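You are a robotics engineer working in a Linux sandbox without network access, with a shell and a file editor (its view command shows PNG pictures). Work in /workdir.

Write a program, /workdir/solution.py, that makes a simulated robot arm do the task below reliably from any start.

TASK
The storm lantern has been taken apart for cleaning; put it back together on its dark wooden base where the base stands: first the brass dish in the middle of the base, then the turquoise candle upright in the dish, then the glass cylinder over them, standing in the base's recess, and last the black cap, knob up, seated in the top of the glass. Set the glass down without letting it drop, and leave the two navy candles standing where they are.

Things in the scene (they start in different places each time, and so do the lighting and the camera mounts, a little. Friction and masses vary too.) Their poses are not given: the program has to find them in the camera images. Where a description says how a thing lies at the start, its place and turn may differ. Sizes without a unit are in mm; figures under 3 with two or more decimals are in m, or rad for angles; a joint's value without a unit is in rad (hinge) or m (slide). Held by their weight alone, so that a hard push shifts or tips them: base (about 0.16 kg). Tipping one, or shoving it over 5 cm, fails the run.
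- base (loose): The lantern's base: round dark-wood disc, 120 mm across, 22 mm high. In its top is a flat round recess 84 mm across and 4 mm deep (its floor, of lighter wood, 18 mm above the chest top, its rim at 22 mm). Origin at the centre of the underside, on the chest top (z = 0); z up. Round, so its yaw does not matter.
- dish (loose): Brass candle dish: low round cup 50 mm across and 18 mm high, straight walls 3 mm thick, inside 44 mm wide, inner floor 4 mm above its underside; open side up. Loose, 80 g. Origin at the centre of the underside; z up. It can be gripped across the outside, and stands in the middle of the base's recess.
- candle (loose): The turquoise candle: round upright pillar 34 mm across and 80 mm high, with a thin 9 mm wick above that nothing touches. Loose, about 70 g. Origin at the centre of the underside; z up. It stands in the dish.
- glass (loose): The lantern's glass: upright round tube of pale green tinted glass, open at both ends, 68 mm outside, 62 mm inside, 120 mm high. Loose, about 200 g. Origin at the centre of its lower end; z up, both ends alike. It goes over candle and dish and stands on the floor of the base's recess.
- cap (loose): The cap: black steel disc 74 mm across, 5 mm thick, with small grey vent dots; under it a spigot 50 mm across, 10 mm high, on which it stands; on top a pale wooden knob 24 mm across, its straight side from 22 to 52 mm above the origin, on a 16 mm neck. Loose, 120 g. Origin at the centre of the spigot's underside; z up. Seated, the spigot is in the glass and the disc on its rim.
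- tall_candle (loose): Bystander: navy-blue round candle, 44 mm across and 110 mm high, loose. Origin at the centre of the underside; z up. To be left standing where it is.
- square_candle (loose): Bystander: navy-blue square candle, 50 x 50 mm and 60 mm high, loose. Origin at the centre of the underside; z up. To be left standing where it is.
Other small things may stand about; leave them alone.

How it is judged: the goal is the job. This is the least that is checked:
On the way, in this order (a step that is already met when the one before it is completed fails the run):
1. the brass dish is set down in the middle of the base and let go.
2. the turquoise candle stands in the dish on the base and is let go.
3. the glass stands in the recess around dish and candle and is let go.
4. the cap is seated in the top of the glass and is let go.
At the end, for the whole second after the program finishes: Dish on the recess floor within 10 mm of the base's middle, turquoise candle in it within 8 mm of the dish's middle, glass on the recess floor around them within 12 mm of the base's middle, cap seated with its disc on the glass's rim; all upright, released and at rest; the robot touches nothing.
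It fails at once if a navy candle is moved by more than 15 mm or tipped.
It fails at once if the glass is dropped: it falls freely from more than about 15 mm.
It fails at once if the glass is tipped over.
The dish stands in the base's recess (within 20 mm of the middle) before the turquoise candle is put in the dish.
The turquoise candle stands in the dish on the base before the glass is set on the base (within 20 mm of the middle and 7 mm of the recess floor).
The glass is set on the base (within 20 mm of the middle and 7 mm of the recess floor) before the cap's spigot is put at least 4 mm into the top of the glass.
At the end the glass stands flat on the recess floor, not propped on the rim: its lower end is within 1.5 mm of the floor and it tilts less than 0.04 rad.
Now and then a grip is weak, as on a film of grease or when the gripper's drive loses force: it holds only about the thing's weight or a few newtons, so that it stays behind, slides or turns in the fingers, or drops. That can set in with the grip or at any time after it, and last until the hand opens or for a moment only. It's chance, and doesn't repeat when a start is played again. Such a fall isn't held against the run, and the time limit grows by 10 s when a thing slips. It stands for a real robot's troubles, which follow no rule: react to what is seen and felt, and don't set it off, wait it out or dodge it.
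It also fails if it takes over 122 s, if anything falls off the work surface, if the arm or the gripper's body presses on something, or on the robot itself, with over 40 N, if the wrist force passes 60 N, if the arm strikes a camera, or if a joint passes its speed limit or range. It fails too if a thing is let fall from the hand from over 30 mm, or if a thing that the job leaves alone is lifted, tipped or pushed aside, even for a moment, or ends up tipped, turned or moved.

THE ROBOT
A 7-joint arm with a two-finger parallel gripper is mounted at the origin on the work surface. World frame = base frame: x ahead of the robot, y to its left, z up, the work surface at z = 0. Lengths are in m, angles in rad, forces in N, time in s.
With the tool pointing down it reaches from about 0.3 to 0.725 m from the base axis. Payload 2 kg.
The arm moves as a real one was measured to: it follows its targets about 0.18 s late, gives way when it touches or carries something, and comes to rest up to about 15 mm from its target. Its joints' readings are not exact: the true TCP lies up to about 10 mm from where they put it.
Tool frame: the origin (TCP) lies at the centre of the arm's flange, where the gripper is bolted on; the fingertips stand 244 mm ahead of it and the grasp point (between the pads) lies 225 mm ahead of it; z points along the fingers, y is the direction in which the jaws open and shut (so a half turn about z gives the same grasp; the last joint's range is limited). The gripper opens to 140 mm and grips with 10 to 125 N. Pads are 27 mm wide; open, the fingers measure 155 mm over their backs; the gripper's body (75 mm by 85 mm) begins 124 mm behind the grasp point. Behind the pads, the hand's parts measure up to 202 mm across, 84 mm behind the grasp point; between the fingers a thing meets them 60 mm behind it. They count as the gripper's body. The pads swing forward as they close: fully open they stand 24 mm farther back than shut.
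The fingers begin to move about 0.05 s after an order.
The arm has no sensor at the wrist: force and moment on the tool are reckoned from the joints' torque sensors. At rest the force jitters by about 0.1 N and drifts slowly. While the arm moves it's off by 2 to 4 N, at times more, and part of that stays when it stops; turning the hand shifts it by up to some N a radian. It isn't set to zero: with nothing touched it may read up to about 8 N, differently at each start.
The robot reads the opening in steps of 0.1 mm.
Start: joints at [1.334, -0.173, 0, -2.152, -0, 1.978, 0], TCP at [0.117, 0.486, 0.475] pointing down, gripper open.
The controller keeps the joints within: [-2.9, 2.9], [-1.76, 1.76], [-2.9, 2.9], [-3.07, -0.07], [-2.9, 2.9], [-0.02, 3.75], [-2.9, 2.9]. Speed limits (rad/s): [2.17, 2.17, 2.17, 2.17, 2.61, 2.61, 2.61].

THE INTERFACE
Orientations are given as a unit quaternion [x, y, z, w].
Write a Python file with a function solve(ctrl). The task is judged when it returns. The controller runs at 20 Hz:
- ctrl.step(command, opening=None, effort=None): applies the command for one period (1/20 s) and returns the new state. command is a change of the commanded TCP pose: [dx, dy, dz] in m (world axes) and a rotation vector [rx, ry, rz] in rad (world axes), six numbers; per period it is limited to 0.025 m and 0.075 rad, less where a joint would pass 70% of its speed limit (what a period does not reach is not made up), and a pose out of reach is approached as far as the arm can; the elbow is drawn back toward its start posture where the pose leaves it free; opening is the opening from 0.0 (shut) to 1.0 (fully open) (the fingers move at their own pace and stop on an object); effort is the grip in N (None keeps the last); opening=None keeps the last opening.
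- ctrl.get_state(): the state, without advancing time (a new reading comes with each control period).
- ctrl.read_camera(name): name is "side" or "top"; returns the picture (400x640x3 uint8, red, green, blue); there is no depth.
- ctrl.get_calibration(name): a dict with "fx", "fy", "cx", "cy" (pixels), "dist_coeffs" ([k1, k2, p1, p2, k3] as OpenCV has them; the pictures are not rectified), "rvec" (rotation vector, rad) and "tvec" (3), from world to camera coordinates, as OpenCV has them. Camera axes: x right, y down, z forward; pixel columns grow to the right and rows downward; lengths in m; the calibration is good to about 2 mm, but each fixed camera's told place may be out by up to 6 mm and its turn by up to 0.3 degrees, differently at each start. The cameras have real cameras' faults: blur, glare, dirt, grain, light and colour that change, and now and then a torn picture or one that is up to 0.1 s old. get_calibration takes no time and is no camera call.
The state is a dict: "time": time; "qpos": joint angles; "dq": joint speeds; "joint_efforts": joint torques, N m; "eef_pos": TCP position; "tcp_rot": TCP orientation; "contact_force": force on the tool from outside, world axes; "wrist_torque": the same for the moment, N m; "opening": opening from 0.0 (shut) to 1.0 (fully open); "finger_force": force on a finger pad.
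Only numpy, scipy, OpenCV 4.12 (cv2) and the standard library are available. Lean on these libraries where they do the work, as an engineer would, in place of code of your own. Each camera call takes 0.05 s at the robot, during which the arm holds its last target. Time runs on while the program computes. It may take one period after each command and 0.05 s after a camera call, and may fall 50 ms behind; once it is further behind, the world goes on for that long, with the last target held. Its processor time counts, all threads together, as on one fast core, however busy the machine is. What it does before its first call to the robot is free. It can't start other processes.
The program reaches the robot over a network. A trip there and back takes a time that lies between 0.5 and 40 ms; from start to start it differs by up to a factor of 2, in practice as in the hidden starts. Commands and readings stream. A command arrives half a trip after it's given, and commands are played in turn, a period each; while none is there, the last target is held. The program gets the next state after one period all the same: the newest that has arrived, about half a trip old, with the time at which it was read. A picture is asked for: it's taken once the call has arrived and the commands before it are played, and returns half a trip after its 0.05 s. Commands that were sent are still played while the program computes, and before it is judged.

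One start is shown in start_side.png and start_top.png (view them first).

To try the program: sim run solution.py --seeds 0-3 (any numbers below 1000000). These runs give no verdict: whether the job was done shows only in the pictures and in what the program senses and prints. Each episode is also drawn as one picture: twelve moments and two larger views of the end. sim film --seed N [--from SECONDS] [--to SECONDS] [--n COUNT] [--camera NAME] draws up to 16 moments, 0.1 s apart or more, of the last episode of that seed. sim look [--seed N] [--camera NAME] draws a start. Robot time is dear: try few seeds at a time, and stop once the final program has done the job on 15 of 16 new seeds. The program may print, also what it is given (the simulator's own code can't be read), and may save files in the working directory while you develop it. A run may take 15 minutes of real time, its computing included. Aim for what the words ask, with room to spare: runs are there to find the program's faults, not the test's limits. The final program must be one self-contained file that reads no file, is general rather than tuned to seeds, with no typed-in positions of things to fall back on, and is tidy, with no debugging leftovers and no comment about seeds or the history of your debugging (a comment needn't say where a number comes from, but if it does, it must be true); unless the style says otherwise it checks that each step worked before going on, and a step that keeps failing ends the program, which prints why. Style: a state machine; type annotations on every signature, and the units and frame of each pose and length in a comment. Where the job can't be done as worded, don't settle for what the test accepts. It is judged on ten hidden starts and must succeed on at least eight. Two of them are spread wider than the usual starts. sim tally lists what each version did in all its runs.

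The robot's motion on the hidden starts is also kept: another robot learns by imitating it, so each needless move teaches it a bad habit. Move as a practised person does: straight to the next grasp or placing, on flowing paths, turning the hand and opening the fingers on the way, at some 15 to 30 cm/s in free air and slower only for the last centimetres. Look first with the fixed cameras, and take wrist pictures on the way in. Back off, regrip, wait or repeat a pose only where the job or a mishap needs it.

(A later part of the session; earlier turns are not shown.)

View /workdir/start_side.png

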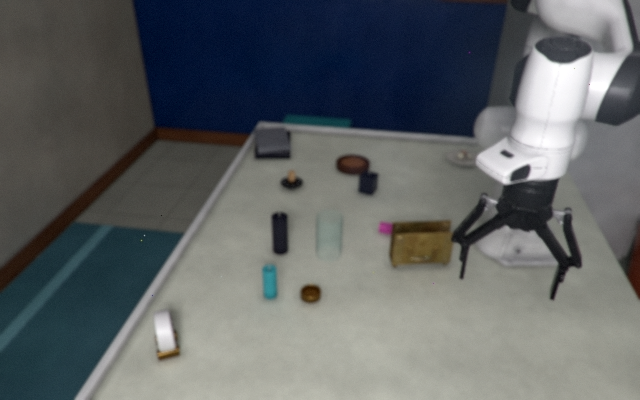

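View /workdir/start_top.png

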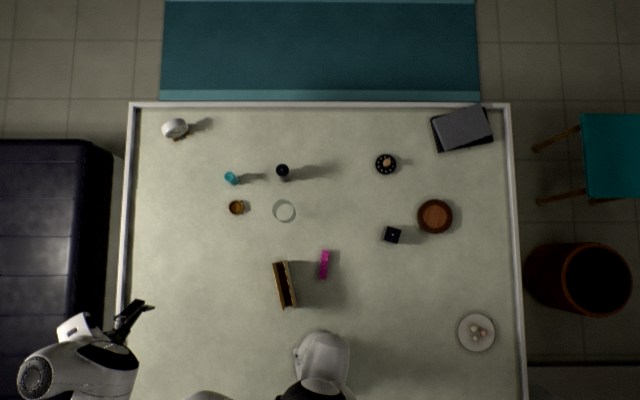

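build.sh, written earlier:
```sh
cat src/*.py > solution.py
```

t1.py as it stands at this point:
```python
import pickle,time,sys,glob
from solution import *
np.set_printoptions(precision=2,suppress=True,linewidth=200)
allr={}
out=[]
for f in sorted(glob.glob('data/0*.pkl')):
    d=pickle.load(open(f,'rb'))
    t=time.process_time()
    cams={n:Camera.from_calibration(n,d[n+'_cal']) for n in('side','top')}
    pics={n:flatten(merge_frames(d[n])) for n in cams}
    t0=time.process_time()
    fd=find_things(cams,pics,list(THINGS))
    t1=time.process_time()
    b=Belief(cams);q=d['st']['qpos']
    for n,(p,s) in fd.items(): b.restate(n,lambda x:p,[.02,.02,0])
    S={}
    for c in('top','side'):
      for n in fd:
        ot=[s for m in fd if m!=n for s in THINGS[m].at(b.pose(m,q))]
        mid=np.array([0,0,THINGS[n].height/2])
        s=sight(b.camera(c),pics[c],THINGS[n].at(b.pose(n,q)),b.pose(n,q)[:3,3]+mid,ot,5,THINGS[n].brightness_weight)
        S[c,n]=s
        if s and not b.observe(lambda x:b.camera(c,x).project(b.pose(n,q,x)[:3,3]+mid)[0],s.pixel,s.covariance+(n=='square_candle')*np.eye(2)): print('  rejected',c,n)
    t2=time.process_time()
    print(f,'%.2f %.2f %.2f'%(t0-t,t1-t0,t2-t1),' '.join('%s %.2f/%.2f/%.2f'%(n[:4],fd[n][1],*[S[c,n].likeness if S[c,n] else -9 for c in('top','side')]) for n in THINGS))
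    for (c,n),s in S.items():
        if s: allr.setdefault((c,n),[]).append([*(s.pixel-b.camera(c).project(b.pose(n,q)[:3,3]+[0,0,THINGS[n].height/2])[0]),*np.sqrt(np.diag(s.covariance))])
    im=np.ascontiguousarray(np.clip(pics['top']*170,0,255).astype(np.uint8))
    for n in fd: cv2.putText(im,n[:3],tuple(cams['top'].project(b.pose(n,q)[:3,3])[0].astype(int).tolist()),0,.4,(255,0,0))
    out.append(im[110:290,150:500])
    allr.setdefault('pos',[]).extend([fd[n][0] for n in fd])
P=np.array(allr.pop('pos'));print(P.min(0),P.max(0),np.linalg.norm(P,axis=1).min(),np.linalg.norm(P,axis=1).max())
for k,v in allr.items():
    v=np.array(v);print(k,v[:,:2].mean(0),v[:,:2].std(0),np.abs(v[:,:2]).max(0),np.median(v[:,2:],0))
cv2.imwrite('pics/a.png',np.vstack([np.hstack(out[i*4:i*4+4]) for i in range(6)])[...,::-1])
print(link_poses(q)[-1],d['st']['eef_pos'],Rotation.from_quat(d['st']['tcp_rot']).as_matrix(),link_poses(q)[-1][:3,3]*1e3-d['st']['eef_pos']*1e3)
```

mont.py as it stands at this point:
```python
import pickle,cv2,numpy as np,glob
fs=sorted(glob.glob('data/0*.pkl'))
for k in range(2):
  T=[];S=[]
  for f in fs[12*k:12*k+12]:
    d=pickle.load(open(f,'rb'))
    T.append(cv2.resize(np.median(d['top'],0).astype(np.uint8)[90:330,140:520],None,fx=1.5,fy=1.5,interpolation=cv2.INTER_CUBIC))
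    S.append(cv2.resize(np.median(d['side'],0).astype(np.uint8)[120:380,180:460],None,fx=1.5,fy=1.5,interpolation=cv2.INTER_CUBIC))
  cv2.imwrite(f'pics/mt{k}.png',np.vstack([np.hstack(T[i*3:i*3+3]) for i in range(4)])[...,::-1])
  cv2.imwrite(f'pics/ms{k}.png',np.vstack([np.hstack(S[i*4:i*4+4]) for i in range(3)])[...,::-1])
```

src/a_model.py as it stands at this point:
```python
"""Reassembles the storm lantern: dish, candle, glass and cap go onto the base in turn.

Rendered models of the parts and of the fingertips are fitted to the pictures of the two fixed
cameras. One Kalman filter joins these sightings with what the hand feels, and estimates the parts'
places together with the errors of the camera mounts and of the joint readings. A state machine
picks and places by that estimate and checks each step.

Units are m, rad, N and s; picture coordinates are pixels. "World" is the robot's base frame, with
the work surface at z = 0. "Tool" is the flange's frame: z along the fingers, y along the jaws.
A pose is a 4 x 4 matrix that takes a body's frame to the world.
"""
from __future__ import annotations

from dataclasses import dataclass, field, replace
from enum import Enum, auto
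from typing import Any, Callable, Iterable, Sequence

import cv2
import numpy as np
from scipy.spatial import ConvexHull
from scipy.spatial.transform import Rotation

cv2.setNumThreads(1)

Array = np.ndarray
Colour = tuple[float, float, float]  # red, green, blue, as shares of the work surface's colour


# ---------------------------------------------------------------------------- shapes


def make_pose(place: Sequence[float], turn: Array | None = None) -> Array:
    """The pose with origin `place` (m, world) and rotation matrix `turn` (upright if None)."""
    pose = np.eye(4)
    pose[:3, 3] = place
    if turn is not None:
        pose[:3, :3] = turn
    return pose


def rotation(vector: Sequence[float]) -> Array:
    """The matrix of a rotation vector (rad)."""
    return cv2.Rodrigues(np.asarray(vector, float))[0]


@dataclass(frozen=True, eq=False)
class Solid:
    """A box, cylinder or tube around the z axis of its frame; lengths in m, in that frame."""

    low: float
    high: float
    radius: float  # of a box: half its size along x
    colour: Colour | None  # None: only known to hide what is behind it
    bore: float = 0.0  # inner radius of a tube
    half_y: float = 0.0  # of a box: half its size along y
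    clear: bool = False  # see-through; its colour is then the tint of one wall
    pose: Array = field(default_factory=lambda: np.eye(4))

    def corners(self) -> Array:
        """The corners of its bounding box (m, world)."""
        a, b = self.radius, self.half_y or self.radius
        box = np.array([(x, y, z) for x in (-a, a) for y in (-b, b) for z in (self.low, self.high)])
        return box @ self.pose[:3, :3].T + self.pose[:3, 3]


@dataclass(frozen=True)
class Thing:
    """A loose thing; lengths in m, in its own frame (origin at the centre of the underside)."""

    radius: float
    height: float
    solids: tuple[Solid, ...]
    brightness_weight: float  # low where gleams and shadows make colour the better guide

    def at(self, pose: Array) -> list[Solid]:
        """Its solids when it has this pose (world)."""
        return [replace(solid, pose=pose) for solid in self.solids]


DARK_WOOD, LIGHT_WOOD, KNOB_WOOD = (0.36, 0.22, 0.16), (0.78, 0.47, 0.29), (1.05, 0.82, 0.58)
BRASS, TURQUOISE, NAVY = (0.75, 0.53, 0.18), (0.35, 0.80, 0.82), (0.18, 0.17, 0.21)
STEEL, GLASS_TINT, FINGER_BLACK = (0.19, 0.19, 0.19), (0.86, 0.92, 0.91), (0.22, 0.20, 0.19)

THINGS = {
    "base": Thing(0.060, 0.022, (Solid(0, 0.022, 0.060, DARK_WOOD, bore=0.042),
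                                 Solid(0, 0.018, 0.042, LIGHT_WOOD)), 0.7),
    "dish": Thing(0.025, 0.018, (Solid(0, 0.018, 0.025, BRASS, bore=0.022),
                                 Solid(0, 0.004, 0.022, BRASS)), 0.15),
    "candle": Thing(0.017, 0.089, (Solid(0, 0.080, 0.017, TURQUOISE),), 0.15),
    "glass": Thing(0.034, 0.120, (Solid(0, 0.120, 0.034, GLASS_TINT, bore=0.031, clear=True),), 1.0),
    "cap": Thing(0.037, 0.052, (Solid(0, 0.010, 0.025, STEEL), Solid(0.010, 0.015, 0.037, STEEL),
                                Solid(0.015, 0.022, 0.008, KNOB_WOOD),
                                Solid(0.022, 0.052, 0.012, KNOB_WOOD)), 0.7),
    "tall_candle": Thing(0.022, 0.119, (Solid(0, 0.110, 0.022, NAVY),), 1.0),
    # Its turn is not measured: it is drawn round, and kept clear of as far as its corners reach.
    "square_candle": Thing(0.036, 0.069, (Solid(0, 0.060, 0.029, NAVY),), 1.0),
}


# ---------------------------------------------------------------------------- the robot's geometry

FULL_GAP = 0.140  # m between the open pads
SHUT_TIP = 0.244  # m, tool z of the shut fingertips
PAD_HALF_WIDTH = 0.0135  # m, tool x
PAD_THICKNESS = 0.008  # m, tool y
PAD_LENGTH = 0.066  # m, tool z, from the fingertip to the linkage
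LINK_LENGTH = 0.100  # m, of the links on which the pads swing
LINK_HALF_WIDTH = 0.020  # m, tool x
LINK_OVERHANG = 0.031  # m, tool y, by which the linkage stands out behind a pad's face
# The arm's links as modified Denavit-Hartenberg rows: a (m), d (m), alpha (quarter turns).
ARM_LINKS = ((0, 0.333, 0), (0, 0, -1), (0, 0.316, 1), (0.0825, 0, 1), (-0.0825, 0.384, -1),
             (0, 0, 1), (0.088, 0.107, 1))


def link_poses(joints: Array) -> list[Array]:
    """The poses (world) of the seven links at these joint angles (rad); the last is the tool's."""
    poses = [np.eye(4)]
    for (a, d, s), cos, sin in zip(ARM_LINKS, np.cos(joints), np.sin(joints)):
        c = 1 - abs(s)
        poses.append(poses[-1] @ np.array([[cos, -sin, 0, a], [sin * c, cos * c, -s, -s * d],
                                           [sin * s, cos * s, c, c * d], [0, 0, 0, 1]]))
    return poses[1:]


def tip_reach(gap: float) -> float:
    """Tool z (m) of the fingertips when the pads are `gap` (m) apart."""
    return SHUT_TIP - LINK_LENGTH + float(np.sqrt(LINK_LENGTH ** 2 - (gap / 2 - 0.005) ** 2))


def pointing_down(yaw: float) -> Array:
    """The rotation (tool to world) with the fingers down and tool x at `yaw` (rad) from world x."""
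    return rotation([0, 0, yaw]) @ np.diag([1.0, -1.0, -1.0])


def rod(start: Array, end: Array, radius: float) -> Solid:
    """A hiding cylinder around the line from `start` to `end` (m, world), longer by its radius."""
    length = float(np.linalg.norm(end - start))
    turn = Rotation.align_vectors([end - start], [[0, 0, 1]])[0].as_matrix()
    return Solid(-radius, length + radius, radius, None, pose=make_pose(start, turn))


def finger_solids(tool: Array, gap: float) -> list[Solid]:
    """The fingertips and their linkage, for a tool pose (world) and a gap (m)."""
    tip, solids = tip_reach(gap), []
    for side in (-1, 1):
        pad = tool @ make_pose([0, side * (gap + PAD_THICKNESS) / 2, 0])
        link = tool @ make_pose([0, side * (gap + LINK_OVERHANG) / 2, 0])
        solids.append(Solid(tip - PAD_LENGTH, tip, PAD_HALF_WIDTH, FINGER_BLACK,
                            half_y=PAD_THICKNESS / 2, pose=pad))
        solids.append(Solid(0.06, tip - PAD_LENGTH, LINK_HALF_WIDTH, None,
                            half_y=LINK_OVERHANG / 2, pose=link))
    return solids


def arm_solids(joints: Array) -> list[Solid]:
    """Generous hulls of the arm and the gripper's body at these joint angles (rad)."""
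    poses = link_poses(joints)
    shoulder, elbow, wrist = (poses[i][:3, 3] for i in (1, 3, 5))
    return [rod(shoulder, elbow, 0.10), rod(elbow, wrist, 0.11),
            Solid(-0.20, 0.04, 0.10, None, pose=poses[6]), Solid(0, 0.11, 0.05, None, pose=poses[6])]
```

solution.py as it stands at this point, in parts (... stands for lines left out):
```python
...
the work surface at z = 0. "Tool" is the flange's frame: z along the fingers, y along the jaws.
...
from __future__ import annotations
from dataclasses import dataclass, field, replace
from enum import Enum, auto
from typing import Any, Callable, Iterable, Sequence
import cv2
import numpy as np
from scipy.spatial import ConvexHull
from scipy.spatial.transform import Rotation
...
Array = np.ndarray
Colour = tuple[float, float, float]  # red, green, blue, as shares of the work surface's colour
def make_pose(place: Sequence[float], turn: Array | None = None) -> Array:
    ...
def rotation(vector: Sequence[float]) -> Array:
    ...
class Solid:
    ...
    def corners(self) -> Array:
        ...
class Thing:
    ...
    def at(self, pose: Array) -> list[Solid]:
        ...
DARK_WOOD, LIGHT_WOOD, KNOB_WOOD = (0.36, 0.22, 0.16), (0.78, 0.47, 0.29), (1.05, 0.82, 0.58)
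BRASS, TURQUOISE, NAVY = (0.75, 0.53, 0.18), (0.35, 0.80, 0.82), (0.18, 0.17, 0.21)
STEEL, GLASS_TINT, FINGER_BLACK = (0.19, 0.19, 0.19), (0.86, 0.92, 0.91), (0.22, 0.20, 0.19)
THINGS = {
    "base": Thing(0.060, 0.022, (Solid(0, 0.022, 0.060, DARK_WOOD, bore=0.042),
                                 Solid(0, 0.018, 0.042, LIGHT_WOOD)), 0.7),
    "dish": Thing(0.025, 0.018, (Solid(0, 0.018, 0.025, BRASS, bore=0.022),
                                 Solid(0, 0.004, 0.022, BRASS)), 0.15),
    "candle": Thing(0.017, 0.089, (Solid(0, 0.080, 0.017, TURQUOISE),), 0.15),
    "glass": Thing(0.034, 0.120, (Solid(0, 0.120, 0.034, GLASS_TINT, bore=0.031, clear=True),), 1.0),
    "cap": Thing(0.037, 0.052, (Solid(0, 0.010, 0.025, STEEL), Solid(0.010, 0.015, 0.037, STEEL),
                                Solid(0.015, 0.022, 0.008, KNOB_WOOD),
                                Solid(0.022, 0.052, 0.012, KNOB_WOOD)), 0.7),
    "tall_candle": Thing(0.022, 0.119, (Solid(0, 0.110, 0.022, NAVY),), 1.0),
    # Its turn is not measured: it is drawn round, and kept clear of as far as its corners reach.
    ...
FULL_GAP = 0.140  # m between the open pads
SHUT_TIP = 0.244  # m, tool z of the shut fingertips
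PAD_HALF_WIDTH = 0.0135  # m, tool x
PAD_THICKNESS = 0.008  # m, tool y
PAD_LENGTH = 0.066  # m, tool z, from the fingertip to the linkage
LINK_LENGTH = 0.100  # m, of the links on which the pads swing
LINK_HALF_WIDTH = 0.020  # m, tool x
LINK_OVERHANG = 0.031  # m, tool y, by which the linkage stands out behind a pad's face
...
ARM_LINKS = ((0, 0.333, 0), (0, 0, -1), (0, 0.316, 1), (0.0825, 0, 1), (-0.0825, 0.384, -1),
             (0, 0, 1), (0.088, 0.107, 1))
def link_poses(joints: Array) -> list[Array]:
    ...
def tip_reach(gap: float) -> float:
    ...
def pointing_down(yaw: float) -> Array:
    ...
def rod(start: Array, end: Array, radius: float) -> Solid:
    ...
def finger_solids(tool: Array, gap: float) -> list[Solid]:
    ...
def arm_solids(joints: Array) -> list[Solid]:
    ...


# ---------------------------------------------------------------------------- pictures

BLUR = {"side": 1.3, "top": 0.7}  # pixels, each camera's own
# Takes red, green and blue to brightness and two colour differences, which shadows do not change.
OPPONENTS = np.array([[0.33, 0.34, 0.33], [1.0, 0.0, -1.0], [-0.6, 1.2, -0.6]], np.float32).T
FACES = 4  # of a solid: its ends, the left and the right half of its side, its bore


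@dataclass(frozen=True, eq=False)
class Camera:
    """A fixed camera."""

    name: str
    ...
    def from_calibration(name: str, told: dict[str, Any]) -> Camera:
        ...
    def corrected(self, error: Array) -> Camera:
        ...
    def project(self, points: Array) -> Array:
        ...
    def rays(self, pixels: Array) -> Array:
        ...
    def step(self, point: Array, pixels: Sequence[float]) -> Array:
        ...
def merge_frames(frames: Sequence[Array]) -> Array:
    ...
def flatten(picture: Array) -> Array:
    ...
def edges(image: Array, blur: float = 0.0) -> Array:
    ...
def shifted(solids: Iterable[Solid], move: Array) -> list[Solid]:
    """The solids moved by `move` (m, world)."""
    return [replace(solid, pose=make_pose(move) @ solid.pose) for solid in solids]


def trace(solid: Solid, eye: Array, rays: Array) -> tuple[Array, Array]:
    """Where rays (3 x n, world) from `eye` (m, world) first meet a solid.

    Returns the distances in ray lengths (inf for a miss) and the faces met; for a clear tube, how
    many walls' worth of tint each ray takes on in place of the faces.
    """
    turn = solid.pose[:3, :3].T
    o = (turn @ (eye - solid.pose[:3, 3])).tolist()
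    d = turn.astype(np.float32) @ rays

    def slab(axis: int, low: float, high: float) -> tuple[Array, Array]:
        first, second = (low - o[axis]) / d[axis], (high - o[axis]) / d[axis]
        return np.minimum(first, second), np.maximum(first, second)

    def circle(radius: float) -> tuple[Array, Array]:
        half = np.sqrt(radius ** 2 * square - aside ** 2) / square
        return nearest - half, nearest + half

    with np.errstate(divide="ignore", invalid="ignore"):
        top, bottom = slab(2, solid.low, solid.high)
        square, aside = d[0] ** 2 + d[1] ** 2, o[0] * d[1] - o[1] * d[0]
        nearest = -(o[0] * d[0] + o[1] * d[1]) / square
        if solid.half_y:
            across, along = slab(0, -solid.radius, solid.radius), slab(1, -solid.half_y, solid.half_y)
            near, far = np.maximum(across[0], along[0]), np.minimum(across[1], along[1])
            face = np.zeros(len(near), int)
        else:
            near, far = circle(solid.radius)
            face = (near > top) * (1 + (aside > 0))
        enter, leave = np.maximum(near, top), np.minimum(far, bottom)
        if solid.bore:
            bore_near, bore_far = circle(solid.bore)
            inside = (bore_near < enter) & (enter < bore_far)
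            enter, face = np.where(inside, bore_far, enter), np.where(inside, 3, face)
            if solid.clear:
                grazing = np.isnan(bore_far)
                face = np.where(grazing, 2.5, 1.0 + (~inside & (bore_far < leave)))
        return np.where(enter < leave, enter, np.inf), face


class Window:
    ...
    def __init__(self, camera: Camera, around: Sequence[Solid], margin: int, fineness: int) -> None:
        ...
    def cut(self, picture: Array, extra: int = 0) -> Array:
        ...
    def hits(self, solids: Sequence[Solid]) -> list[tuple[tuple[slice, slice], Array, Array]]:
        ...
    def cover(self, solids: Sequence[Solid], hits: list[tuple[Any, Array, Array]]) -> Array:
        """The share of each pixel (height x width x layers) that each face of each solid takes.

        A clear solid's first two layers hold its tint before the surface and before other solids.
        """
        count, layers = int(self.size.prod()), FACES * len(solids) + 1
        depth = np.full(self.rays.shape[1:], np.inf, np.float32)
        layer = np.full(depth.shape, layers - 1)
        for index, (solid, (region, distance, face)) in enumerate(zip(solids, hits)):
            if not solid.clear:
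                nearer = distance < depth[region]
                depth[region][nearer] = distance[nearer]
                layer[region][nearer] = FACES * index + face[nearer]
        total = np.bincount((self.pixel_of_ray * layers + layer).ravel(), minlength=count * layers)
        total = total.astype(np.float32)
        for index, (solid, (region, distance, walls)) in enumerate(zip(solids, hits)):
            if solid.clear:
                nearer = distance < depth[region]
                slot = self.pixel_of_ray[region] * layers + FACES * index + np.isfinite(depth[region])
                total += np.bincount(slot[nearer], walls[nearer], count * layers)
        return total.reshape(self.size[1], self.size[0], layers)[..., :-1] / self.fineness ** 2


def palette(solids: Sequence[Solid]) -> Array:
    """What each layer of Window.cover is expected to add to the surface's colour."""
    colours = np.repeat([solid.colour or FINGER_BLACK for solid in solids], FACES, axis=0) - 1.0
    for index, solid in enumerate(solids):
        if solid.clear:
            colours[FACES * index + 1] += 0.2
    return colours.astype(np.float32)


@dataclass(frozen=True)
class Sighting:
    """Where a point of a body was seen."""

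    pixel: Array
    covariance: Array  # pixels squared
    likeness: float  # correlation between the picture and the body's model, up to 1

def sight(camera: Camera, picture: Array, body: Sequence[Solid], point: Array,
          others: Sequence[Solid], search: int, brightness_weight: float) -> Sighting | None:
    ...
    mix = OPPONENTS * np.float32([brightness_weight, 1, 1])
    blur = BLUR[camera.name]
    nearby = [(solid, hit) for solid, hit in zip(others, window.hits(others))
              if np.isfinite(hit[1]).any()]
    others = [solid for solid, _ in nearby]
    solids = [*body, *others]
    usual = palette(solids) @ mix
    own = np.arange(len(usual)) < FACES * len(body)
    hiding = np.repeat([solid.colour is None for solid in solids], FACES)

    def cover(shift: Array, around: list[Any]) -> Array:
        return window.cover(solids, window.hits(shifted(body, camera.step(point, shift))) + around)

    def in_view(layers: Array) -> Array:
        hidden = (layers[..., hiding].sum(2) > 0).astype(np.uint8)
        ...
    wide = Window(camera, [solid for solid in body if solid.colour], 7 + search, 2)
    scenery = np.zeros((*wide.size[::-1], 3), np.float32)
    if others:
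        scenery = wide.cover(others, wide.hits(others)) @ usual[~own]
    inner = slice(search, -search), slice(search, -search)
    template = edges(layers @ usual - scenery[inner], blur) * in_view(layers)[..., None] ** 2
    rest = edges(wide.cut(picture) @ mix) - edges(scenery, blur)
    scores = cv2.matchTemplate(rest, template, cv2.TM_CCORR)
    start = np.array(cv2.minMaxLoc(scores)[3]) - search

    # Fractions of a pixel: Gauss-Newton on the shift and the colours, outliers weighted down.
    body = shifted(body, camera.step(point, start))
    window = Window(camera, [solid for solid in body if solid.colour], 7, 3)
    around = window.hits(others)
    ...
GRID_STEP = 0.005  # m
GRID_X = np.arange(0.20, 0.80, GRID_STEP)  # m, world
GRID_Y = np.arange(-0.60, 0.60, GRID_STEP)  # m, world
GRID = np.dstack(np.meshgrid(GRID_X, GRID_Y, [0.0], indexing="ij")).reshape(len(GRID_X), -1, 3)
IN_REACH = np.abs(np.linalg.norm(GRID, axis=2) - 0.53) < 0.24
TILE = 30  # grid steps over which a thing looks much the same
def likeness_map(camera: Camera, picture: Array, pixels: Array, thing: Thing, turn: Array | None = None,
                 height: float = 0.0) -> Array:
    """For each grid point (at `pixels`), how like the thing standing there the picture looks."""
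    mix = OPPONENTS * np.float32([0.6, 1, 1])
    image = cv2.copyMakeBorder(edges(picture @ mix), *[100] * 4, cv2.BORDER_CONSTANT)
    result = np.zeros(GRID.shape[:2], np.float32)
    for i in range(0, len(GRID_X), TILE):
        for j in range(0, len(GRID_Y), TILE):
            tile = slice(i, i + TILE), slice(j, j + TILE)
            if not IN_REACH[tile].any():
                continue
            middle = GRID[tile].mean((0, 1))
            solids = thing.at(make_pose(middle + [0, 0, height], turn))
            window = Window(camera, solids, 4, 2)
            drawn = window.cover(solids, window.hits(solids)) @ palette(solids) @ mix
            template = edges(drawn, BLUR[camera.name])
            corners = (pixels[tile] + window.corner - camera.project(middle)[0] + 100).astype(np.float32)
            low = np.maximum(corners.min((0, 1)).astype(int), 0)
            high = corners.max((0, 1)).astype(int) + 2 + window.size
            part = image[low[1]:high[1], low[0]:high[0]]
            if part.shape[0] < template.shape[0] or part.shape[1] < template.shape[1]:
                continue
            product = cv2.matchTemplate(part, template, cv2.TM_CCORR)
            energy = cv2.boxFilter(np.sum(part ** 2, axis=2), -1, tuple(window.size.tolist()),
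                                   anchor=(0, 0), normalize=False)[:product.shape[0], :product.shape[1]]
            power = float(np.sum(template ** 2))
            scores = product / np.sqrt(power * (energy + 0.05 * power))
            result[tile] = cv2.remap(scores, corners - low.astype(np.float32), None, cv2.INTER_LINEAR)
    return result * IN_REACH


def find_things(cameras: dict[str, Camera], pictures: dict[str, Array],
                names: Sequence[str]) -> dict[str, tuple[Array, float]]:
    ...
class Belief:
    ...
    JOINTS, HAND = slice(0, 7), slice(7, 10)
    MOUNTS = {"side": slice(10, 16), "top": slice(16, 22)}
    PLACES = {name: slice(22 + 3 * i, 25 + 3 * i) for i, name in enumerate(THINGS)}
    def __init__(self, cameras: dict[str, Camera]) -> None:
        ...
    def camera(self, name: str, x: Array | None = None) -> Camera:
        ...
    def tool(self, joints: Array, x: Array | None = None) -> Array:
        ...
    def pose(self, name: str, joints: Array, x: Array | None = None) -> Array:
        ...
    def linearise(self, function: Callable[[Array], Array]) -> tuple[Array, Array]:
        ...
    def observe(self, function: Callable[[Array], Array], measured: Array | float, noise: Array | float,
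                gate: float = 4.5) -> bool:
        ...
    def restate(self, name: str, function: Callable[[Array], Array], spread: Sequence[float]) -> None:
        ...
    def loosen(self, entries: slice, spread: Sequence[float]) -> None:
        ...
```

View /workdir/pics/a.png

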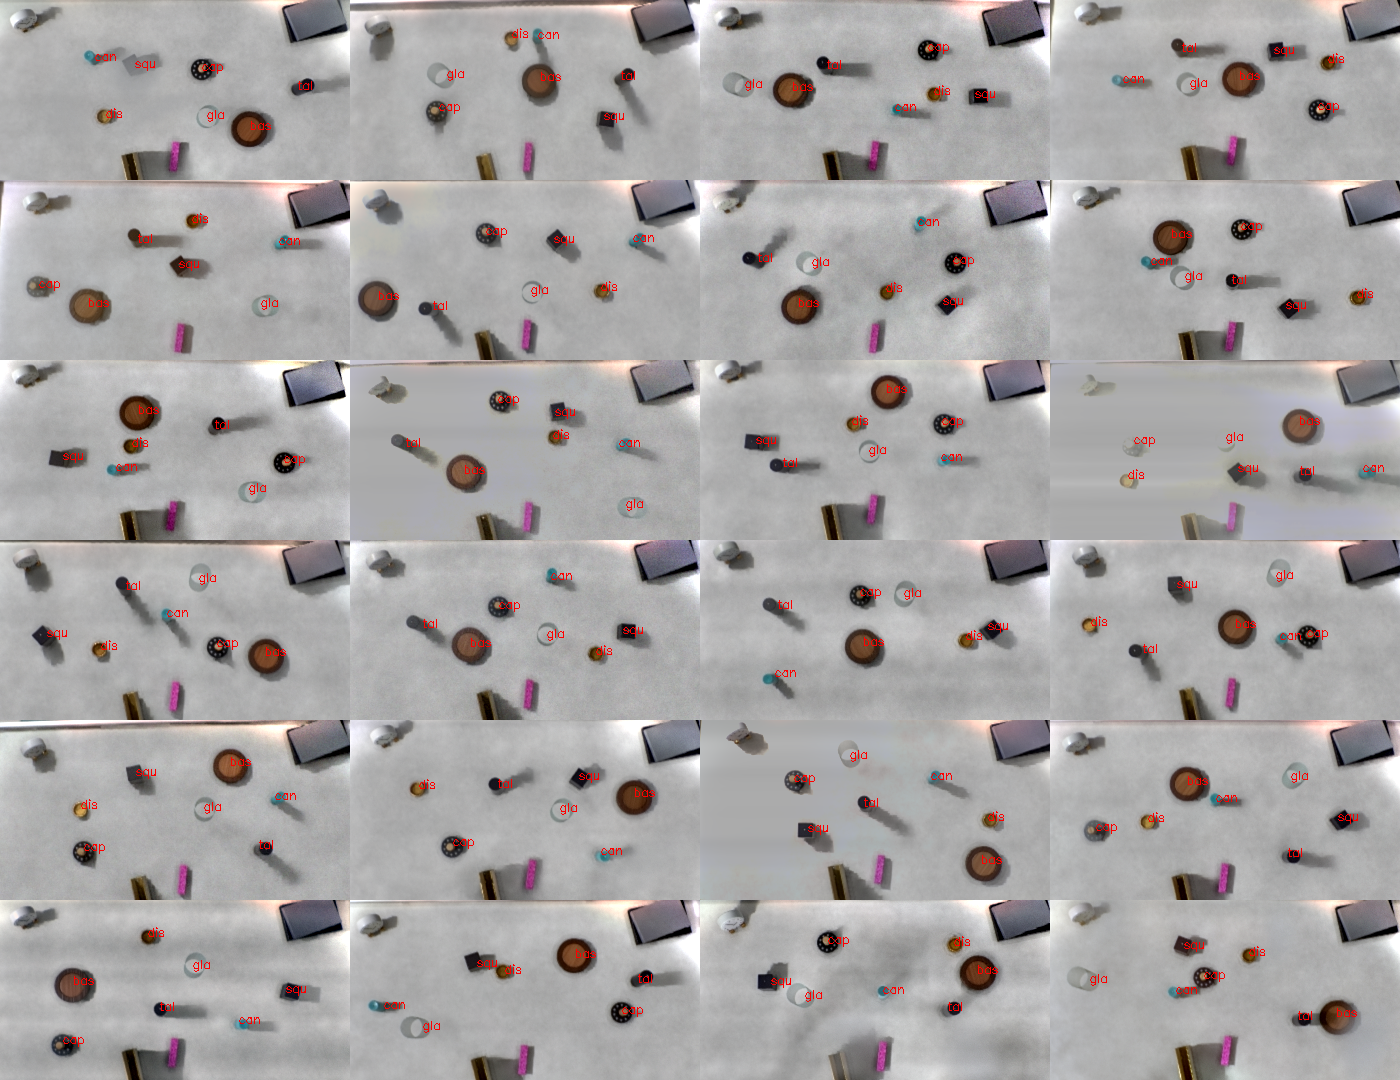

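```bash
cd /workdir; cat > t2.py <<'E'
import pickle,cProfile,pstats
from solution import *
d=pickle.load(open('data/001.pkl','rb'))
cams={n:Camera.from_calibration(n,d[n+'_cal']) for n in('side','top')}
pics={n:flatten(merge_frames(d[n])) for n in cams}
find_things(cams,pics,['dish'])
cProfile.run("find_things(cams,pics,list(THINGS))",'/tmp/p');pstats.Stats('/tmp/p').sort_stats('tottime').print_stats(12)
E
OPENBLAS_NUM_THREADS=1 python3 t2.py | tail -20
cat > t3.py <<'E'
# average of picture vs model for each thing, aligned by the other things' calibration
import pickle,glob
from solution import *
import os
def fitall(f):
    d=pickle.load(open(f,'rb'))
    cams={n:Camera.from_calibration(n,d[n+'_cal']) for n in('side','top')}
    pics={n:flatten(merge_frames(d[n])) for n in cams}
    fd=find_things(cams,pics,list(THINGS))
    b=Belief(cams);q=d['st']['qpos']
    for n,(p,s) in fd.items(): b.restate(n,lambda x:p,[.02,.02,0])
    for c in('top','side'):
      for n in fd:
        ot=[s for m in fd if m!=n for s in THINGS[m].at(b.pose(m,q))]
        mid=np.array([0,0,THINGS[n].height/2])
        s=sight(b.camera(c),pics[c],THINGS[n].at(b.pose(n,q)),b.pose(n,q)[:3,3]+mid,ot,5,THINGS[n].brightness_weight)
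        if s: b.observe(lambda x:b.camera(c,x).project(b.pose(n,q,x)[:3,3]+mid)[0],s.pixel,s.covariance+(n=='square_candle')*np.eye(2))
    return b.mean
if __name__=='__main__':
  from multiprocessing import Pool
  fs=sorted(glob.glob('data/0*.pkl'))
  M=Pool(4).map(fitall,fs); pickle.dump(M,open('means.pkl','wb'))
  rows=[]
  for k in (0,1,5,12,13,18):
    d=pickle.load(open(fs[k],'rb'));b=Belief({n:Camera.from_calibration(n,d[n+'_cal']) for n in('side','top')});b.mean=M[k];q=d['st']['qpos']
    row=[]
    for c,n in(('side','dish'),('top','dish'),('side','candle'),('side','glass')):
        so=THINGS[n].at(b.pose(n,q));w=Window(b.camera(c),so,3,3)
        P=w.cut(flatten(merge_frames(d[c])));m=cv2.GaussianBlur(1+w.cover(so,w.hits(so))@palette(so),(0,0),BLUR[c])
        ch=lambda a:np.dstack([.7+np.abs(a@OPPONENTS[:,1])*(5 if n=='glass' else 1.3)-.6]*3)
        t=np.hstack([P,m,ch(P),ch(m)]);row.append(cv2.resize(t,(480 if n!='dish' else 520,170 if 0 else 220),interpolation=cv2.INTER_CUBIC))
    rows.append(np.hstack(row))
  cv2.imwrite('pics/a.png',np.clip(np.vstack(rows)*190,0,255)[...,::-1].astype(np.uint8))
E
OPENBLAS_NUM_THREADS=1 python3 t3.py
```

View /workdir/pics/a.png

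```text
         151307 function calls in 5.546 seconds

   Ordered by: internal time
   List reduced from 137 to 12 due to restriction <12>

   ncalls  tottime  percall  cumtime  percall filename:lineno(function)
      420    3.777    0.009    3.777    0.009 {matchTemplate}
     1562    0.294    0.000    0.294    0.000 {projectPoints}
     5416    0.185    0.000    0.185    0.000 {method 'reduce' of 'numpy.ufunc' objects}
       14    0.166    0.012    5.487    0.392 /workdir/solution.py:444(likeness_map)
      868    0.132    0.000    0.132    0.000 {GaussianBlur}
      720    0.098    0.000    0.144    0.000 /workdir/solution.py:241(trace)
      420    0.084    0.000    0.084    0.000 {undistortPoints}
      420    0.067    0.000    0.088    0.000 /workdir/solution.py:316(cover)
      420    0.064    0.000    0.502    0.001 /workdir/solution.py:284(__init__)
      420    0.046    0.000    0.046    0.000 {resize}
      420    0.044    0.000    0.420    0.001 /workdir/solution.py:303(hits)
     1440    0.034    0.000    0.046    0.000 /workdir/solution.py:59(corners)
```

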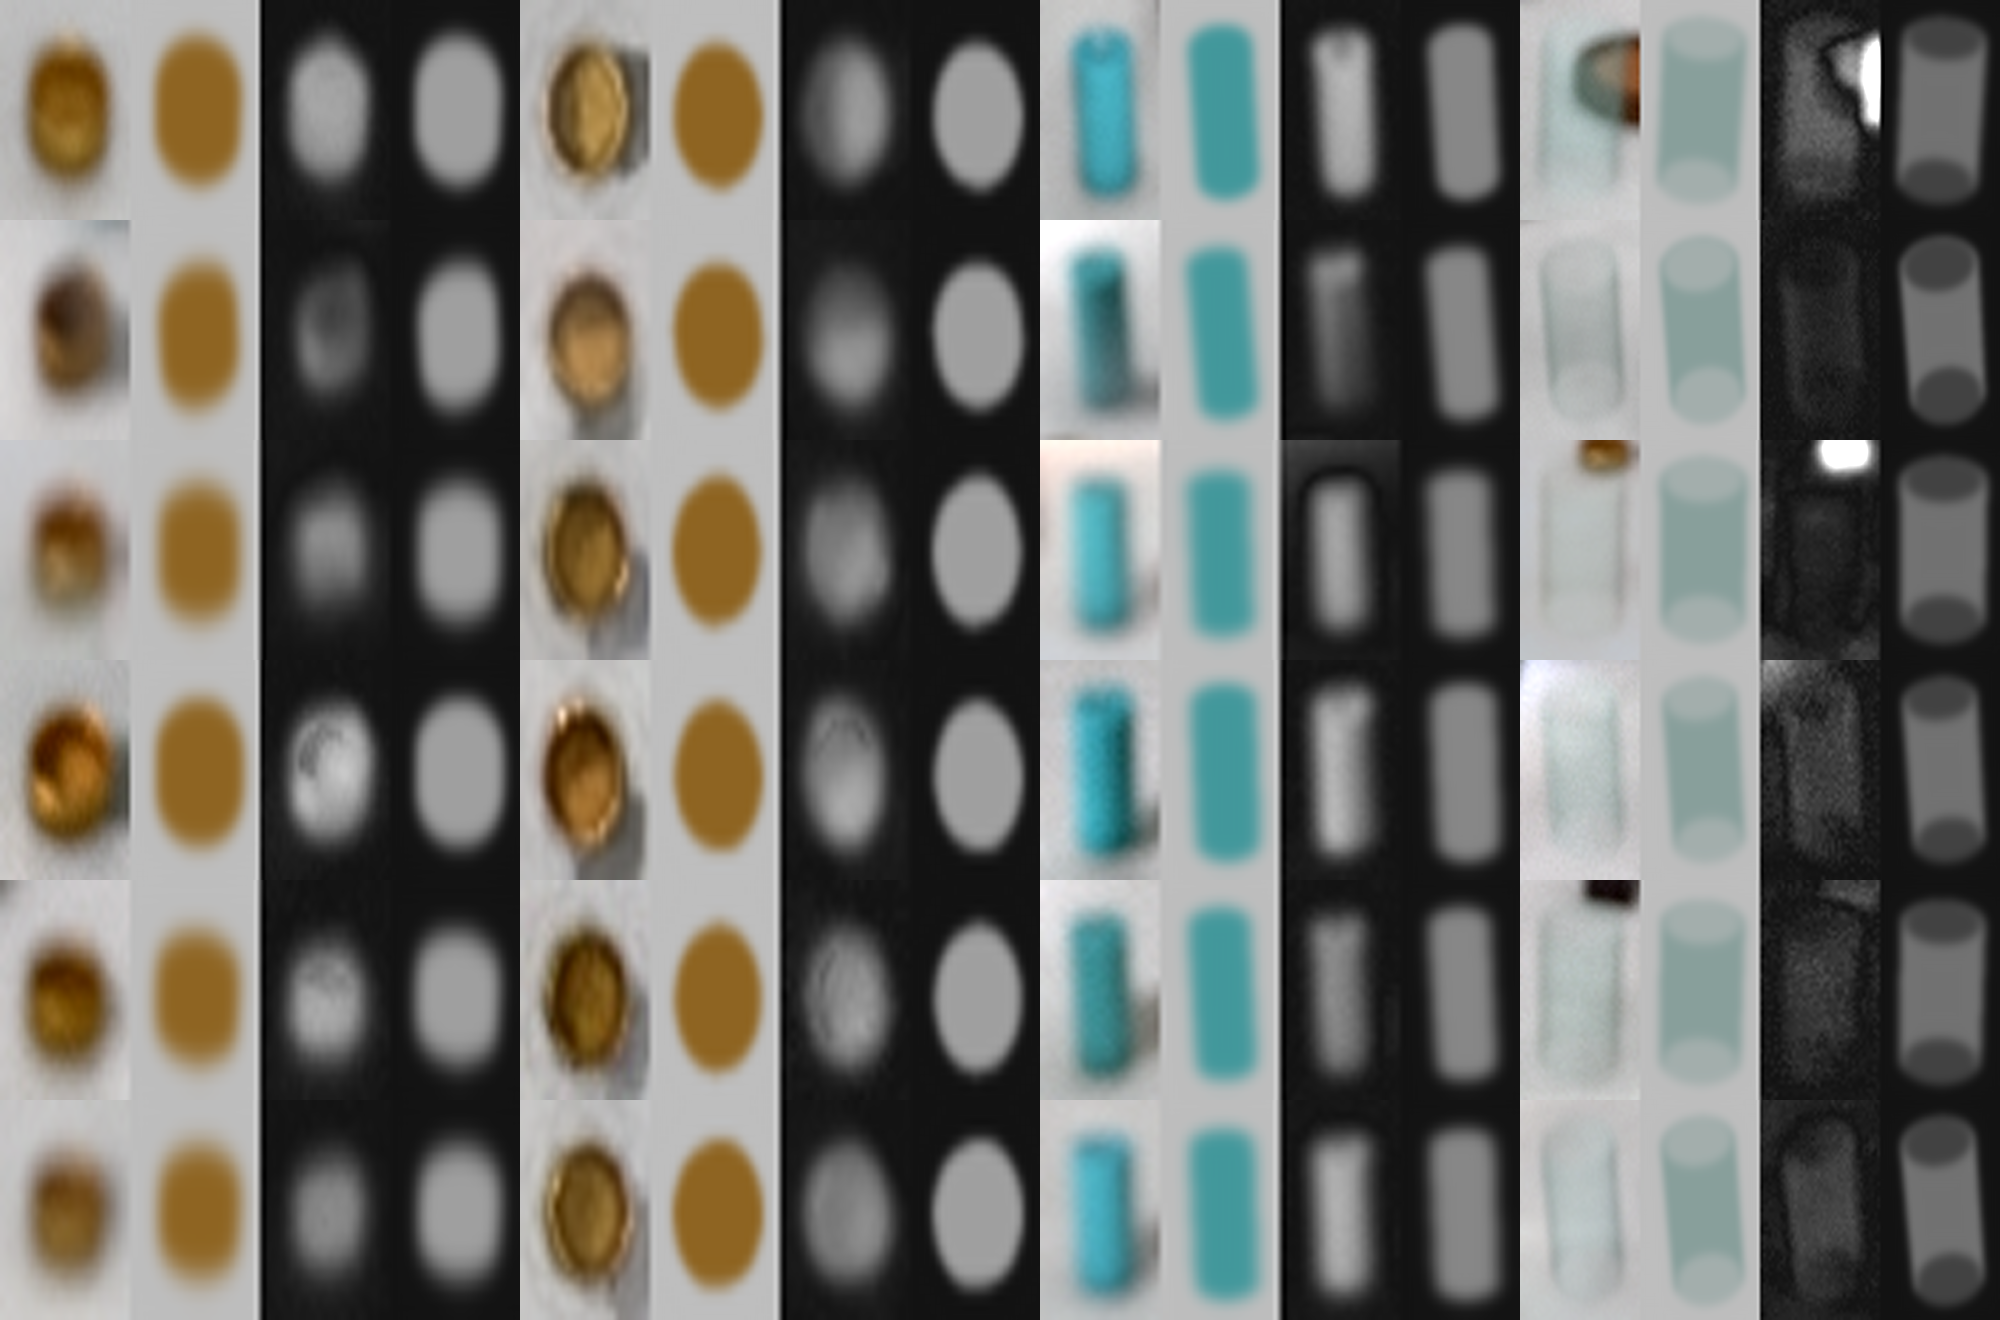

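```bash
cd /workdir; python3 - <<'E'
import cv2,numpy as np,time
cv2.setNumThreads(1)
a=np.random.rand(90,100,3).astype(np.float32);t=np.random.rand(45,50,3).astype(np.float32)
from scipy import signal,fft
def T(f):
    f();t0=time.process_time()
    for i in range(50):f()
    print((time.process_time()-t0)/50*1e3)
T(lambda:cv2.matchTemplate(a,t,cv2.TM_CCORR))
T(lambda:sum(cv2.matchTemplate(x,y,cv2.TM_CCORR) for x,y in zip(cv2.split(a),cv2.split(t))))
T(lambda:signal.fftconvolve(a,t[::-1,::-1],'valid',axes=(0,1)).sum(2))
def g():
    s=[fft.next_fast_len(n,True) for n in a.shape[:2]]
    return fft.irfft2((fft.rfft2(a,s,axes=(0,1))*fft.rfft2(t,s,axes=(0,1)).conj()).sum(2),s)
T(g)
E
cat > t4.py <<'E'
import pickle,glob,sys,itertools
import solution as S
from solution import *
np.set_printoptions(precision=2,suppress=True,linewidth=220)
fs=sorted(glob.glob('data/0*.pkl'));M=pickle.load(open('means.pkl','rb'))
src=open('solution.py').read()
def one(a):
    k,cfg=a
    d=pickle.load(open(fs[k],'rb'))
    cams={n:Camera.from_calibration(n,d[n+'_cal']) for n in('side','top')}
    g=cfg.get('g',1)
    S.BLUR.update(cfg.get('blur',{'side':1.3,'top':.7}))
    pics={n:1+(np.maximum(flatten(merge_frames(d[n])),0)**g-1)/g**.5 for n in cams}
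    cb=cfg.get('cb',0)
    b0=Belief(cams);b0.mean=M[k]
    b=Belief(cams);q=d['st']['qpos']
    for n in THINGS: b.restate(n,lambda x:M[k][b.PLACES[n]],[.02,.02,0])
    R={}
    for c in('top','side'):
      for n in list(THINGS)[:6]:
        ot=[s for m in THINGS if m!=n for s in THINGS[m].at(b0.pose(m,q))]
        mid=np.array([0,0,THINGS[n].height/2])
        s=sight(b0.camera(c),pics[c],THINGS[n].at(b0.pose(n,q)),b0.pose(n,q)[:3,3]+mid,ot,3,cfg.get('w',{}).get(n,THINGS[n].brightness_weight))
        R[c,n]=s
        b.observe(lambda x:b.camera(c,x).project(b.pose(n,q,x)[:3,3]+mid)[0],s.pixel,np.eye(2)*(.15**2 if n in('base','cap','tall_candle') else .6**2),99)
    out=[]
    for n in list(THINGS)[:6]:
        p=b.pose(n,q)[:3,3]+[0,0,THINGS[n].height/2]
        J=np.array([(b.camera('top').project(p+e*1e-3)-b.camera('top').project(p))[0]*1e3 for e in np.eye(3)[:2]]).T
        p[:2]+=np.linalg.solve(J,R['top',n].pixel-b.camera('top').project(p)[0])
        out.append([*(R['side',n].pixel-b.camera('side').project(p)[0]),R['top',n].likeness,R['side',n].likeness])
    return out
if __name__=='__main__':
  from multiprocessing import Pool
  for cfg in eval(sys.argv[1]):
    with Pool(4) as p: r=np.array(p.map(one,[(k,cfg) for k in range(len(fs))]))
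    print(cfg)
    for i,n in enumerate(list(THINGS)[:6]): print('   %-6s'%n[:6],r[:,i,:2].mean(0),r[:,i,:2].std(0),np.abs(r[:,i,:2]).max(0),r[:,i,2:].mean(0))
E
OPENBLAS_NUM_THREADS=1 python3 t4.py "[{},{'g':2.2},{'g':2.2,'blur':{'side':1.5,'top':.8}},{'g':2.2,'w':{'dish':.5,'candle':.5}},{'g':2.2,'w':{'dish':1,'candle':1,'glass':.5}},{'g':1,'w':{'dish':.7,'candle':.7,'glass':.5}}]"
```

```text
9.759487719999997
0.49010720000000063
0.915978320000006
0.5866098200000014
{}
   base   [ 0.01 -0.09] [0.08 0.17] [0.16 0.36] [0.81 0.85]
   dish   [ 0.33 -0.52] [0.39 0.38] [1.65 1.34] [0.82 0.8 ]
   candle [-0.11 -0.35] [0.37 0.46] [0.67 1.28] [0.8  0.79]
   glass  [-0.35 -0.39] [0.37 0.54] [1.18 1.43] [0.74 0.65]
   cap    [0.1  0.08] [0.12 0.14] [0.3 0.4] [0.79 0.82]
   tall_c [-0.11  0.08] [0.12 0.11] [0.34 0.28] [0.78 0.82]
{'g': 2.2}
   base   [ 0.05 -0.01] [0.13 0.14] [0.3  0.26] [0.68 0.88]
   dish   [ 0.71 -0.96] [0.87 0.72] [3.6 2.6] [0.44 0.67]
   candle [ 0.29 -0.52] [0.58 0.53] [2.08 1.4 ] [0.77 0.8 ]
   glass  [-0.43 -0.29] [0.39 0.54] [1.05 1.44] [0.74 0.65]
   cap    [ 0.07 -0.  ] [0.15 0.13] [0.42 0.34] [0.71 0.77]
   tall_c [-0.16  0.12] [0.09 0.13] [0.31 0.33] [0.8  0.87]
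{'g': 2.2, 'blur': {'side': 1.5, 'top': 0.8}}
   base   [ 0.04 -0.  ] [0.14 0.15] [0.3  0.26] [0.68 0.88]
   dish   [ 0.68 -0.85] [0.89 0.71] [3.63 2.49] [0.44 0.66]
   candle [ 0.27 -0.57] [0.57 0.55] [2.08 1.51] [0.78 0.81]
   glass  [-0.43 -0.31] [0.42 0.52] [1.12 1.53] [0.75 0.65]
   cap    [ 0.09 -0.01] [0.16 0.13] [0.49 0.33] [0.71 0.77]
   tall_c [-0.17  0.11] [0.1  0.13] [0.34 0.32] [0.8  0.87]
{'g': 2.2, 'w': {'dish': 0.5, 'candle': 0.5}}
   base   [ 0.06 -0.03] [0.13 0.13] [0.31 0.26] [0.68 0.88]
   dish   [ 0.21 -0.21] [0.48 0.42] [1.9  1.31] [0.44 0.64]
   candle [ 0.15 -0.22] [0.4  0.31] [0.88 0.97] [0.7  0.78]
   glass  [-0.4  -0.33] [0.4  0.53] [1.01 1.47] [0.74 0.65]
   cap    [ 0.08 -0.02] [0.15 0.11] [0.42 0.28] [0.71 0.77]
   tall_c [-0.14  0.1 ] [0.09 0.12] [0.31 0.31] [0.8  0.87]
{'g': 2.2, 'w': {'dish': 1, 'candle': 1, 'glass': 0.5}}
   base   [ 0.07 -0.04] [0.13 0.12] [0.31 0.31] [0.68 0.88]
   dish   [-0.12  0.12] [0.39 0.36] [1.24 0.83] [0.5  0.72]
   candle [-0.02  0.03] [0.35 0.28] [0.82 0.74] [0.63 0.77]
   glass  [-0.38 -0.28] [0.4  0.35] [1.03 1.32] [0.6 0.6]
   cap    [ 0.09 -0.04] [0.15 0.1 ] [0.44 0.29] [0.71 0.77]
   tall_c [-0.14  0.09] [0.1  0.12] [0.31 0.36] [0.8  0.87]
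{'g': 1, 'w': {'dish': 0.7, 'candle': 0.7, 'glass': 0.5}}
   base   [ 0.02 -0.11] [0.09 0.16] [0.19 0.42] [0.81 0.85]
   dish   [ 0.02 -0.01] [0.24 0.35] [0.46 0.67] [0.73 0.8 ]
   candle [-0.13 -0.13] [0.3 0.3] [0.72 0.97] [0.74 0.8 ]
   glass  [-0.34 -0.4 ] [0.37 0.41] [1.25 1.21] [0.61 0.59]
   cap    [0.11 0.06] [0.12 0.12] [0.29 0.32] [0.79 0.82]
   tall_c [-0.1   0.08] [0.13 0.11] [0.34 0.29] [0.78 0.82]
```

```bash
cd /workdir; python3 - <<'E'
import re
p='src/b_vision.py';s=open(p).read()
s=s.replace('''FACES = 4  # of a solid: its ends, the left and the right half of its side, its bore
''','''# A solid's faces: its ends; its side's two halves; its bore's two halves; a clear tube's two edges.
FACES = 7
''')
s=s.replace('''    Returns the distances in ray lengths (inf for a miss) and the faces met; for a clear tube, how
    many walls' worth of tint each ray takes on in place of the faces.
''','''    Returns the distances in ray lengths (inf for a miss) and the faces met. Of a clear tube, face 0
    is where one wall alone is crossed from outside.
''')
s=s.replace('''np.where(inside, 3, face)
            if solid.clear:
                grazing = np.isnan(bore_far)
                face = np.where(grazing, 2.5, 1.0 + (~inside & (bore_far < leave)))
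''','''np.where(inside, 3 + (aside > 0), face)
            if solid.clear:
                face = np.where(inside | (bore_far < leave), face, 0)
                face = np.where(np.isnan(bore_far), 5 + (aside > 0), face)
''')
a=s.index("        \"\"\"The share of each pixel (height");b=s.index("@dataclass(frozen=True)\nclass Sighting")
s=s[:a]+'''        """The share of each pixel (height x width x layers) that each face of each solid takes.

        One more layer for each solid holds where it is clear and stands before another solid.
        """
        count, layers = int(self.size.prod()), (FACES + 1) * len(solids) + 1
        depth = np.full(self.rays.shape[1:], np.inf, np.float32)
        layer = np.full(depth.shape, layers - 1)
        tinted = []
        for index in np.argsort([solid.clear for solid in solids]):
            region, distance, face = hits[index]
            nearer = distance < depth[region]
            if solids[index].clear:
                face = np.where(np.isfinite(depth[region]), FACES, face)
                tinted.append((self.pixel_of_ray[region] * layers + (FACES + 1) * index + face)[nearer])
            else:
                depth[region][nearer] = distance[nearer]
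                layer[region][nearer] = (FACES + 1) * index + face[nearer]
        slots = np.concatenate([(self.pixel_of_ray * layers + layer).ravel(), *tinted])
        total = np.bincount(slots, minlength=count * layers).astype(np.float32) / self.fineness ** 2
        return total.reshape(self.size[1], self.size[0], layers)[..., :-1]


def palette(solids: Sequence[Solid]) -> Array:
    """What each layer of Window.cover is expected to add to the surface's colour."""
    colours = np.repeat([[solid.colour or FINGER_BLACK] for solid in solids], FACES + 1, axis=1) - 1.0
    for faces, solid in zip(colours, solids):
        if solid.clear:
            faces[:] *= np.array([1, 1.7, 1.7, 1, 1, 2.5, 2.5, 1])[:, None]
            faces[FACES] += 0.2
    return colours.reshape(-1, 3).astype(np.float32)


def correlate(image: Array, template: Array) -> Array:
    """The products of a template with each part of an image, summed over the channels."""
    return sum(cv2.matchTemplate(plane, pattern, cv2.TM_CCORR)
               for plane, pattern in zip(cv2.split(image), cv2.split(template)))


'''+s[b:]
s=s.replace("< FACES * len(body)","< (FACES + 1) * len(body)").replace("for solid in solids], FACES)","for solid in solids], FACES + 1)")
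s=s.replace("scores = cv2.matchTemplate(rest, template, cv2.TM_CCORR)","scores = correlate(rest, template)").replace("product = cv2.matchTemplate(part, template, cv2.TM_CCORR)","product = correlate(part, template)")
open(p,'w').write(s)
p='src/a_model.py';s=open(p).read()
s=s.replace("0.15),","0.7),").replace("(0.86, 0.92, 0.91)","(0.89, 0.94, 0.93)")
open(p,'w').write(s)
E
sh build.sh; export OPENBLAS_NUM_THREADS=1; python3 t4.py "[{},{'g':1.4},{'w':{'dish':.5,'candle':1,'glass':.5}},{'blur':{'side':1.0,'top':.5}},{'blur':{'side':1.6,'top':.9}}]"; python3 t2.py | tail -20
```

```text
{}
   base   [ 0.02 -0.09] [0.1  0.16] [0.22 0.32] [0.81 0.85]
   dish   [0.01 0.04] [0.27 0.37] [0.59 0.91] [0.73 0.8 ]
   candle [-0.14 -0.08] [0.29 0.36] [0.74 0.96] [0.74 0.8 ]
   glass  [-0.16 -0.91] [0.3  0.93] [0.84 3.7 ] [0.74 0.65]
   cap    [0.1  0.08] [0.12 0.13] [0.35 0.34] [0.79 0.82]
   tall_c [-0.1   0.08] [0.13 0.11] [0.33 0.3 ] [0.78 0.82]
{'g': 1.4}
   base   [ 0.04 -0.05] [0.09 0.1 ] [0.25 0.22] [0.78 0.91]
   dish   [ 0.   -0.08] [0.38 0.32] [1.24 0.82] [0.63 0.8 ]
   candle [-0.11 -0.03] [0.25 0.29] [0.72 1.  ] [0.73 0.81]
   glass  [-0.2  -0.85] [0.27 0.9 ] [0.62 3.75] [0.74 0.67]
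   cap    [0.09 0.03] [0.14 0.11] [0.4  0.27] [0.78 0.83]
   tall_c [-0.12  0.09] [0.11 0.09] [0.31 0.3 ] [0.8  0.87]
{'w': {'dish': 0.5, 'candle': 1, 'glass': 0.5}}
   base   [ 0.02 -0.1 ] [0.09 0.16] [0.22 0.43] [0.81 0.85]
   dish   [ 0.1  -0.16] [0.27 0.35] [0.82 0.85] [0.75 0.79]
   candle [-0.15  0.01] [0.29 0.3 ] [0.81 0.72] [0.71 0.8 ]
   glass  [-0.15 -0.87] [0.33 0.47] [0.83 2.25] [0.61 0.58]
   cap    [0.1  0.08] [0.11 0.12] [0.28 0.32] [0.79 0.82]
   tall_c [-0.11  0.08] [0.13 0.12] [0.34 0.3 ] [0.78 0.82]
{'blur': {'side': 1.0, 'top': 0.5}}
   base   [ 0.02 -0.09] [0.08 0.14] [0.15 0.32] [0.8  0.82]
   dish   [0.03 0.02] [0.24 0.35] [0.57 0.86] [0.71 0.77]
   candle [-0.13 -0.05] [0.3  0.31] [0.83 0.78] [0.72 0.76]
   glass  [-0.15 -0.87] [0.27 0.89] [0.72 3.55] [0.74 0.64]
   cap    [0.09 0.07] [0.11 0.13] [0.32 0.35] [0.79 0.81]
   tall_c [-0.1   0.07] [0.12 0.1 ] [0.3  0.33] [0.78 0.79]
{'blur': {'side': 1.6, 'top': 0.9}}
   base   [ 0.02 -0.09] [0.12 0.18] [0.26 0.36] [0.81 0.86]
   dish   [-0.02  0.02] [0.31 0.4 ] [0.59 0.78] [0.74 0.81]
   candle [-0.15 -0.15] [0.28 0.4 ] [0.6 1.2] [0.75 0.82]
   glass  [-0.16 -0.97] [0.32 0.85] [0.66 3.68] [0.75 0.65]
   cap    [0.11 0.1 ] [0.14 0.14] [0.37 0.36] [0.78 0.82]
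   tall_c [-0.12  0.07] [0.14 0.14] [0.36 0.37] [0.78 0.84]
         160307 function calls in 1.685 seconds

   Ordered by: internal time
   List reduced from 144 to 12 due to restriction <12>

   ncalls  tottime  percall  cumtime  percall filename:lineno(function)
     1260    0.587    0.000    0.587    0.000 {matchTemplate}
     1562    0.179    0.000    0.179    0.000 {projectPoints}
     5416    0.105    0.000    0.105    0.000 {method 'reduce' of 'numpy.ufunc' objects}
       14    0.094    0.007    1.655    0.118 /workdir/solution.py:452(likeness_map)
      868    0.080    0.000    0.080    0.000 {GaussianBlur}
      720    0.060    0.000    0.087    0.000 /workdir/solution.py:242(trace)
      420    0.047    0.000    0.047    0.000 {undistortPoints}
      840    0.045    0.000    0.045    0.000 {split}
      420    0.043    0.000    0.064    0.000 /workdir/solution.py:317(cover)
      420    0.037    0.000    0.287    0.001 /workdir/solution.py:285(__init__)
      420    0.028    0.000    0.028    0.000 {resize}
      420    0.020    0.000    0.241    0.001 /workdir/solution.py:304(hits)
```

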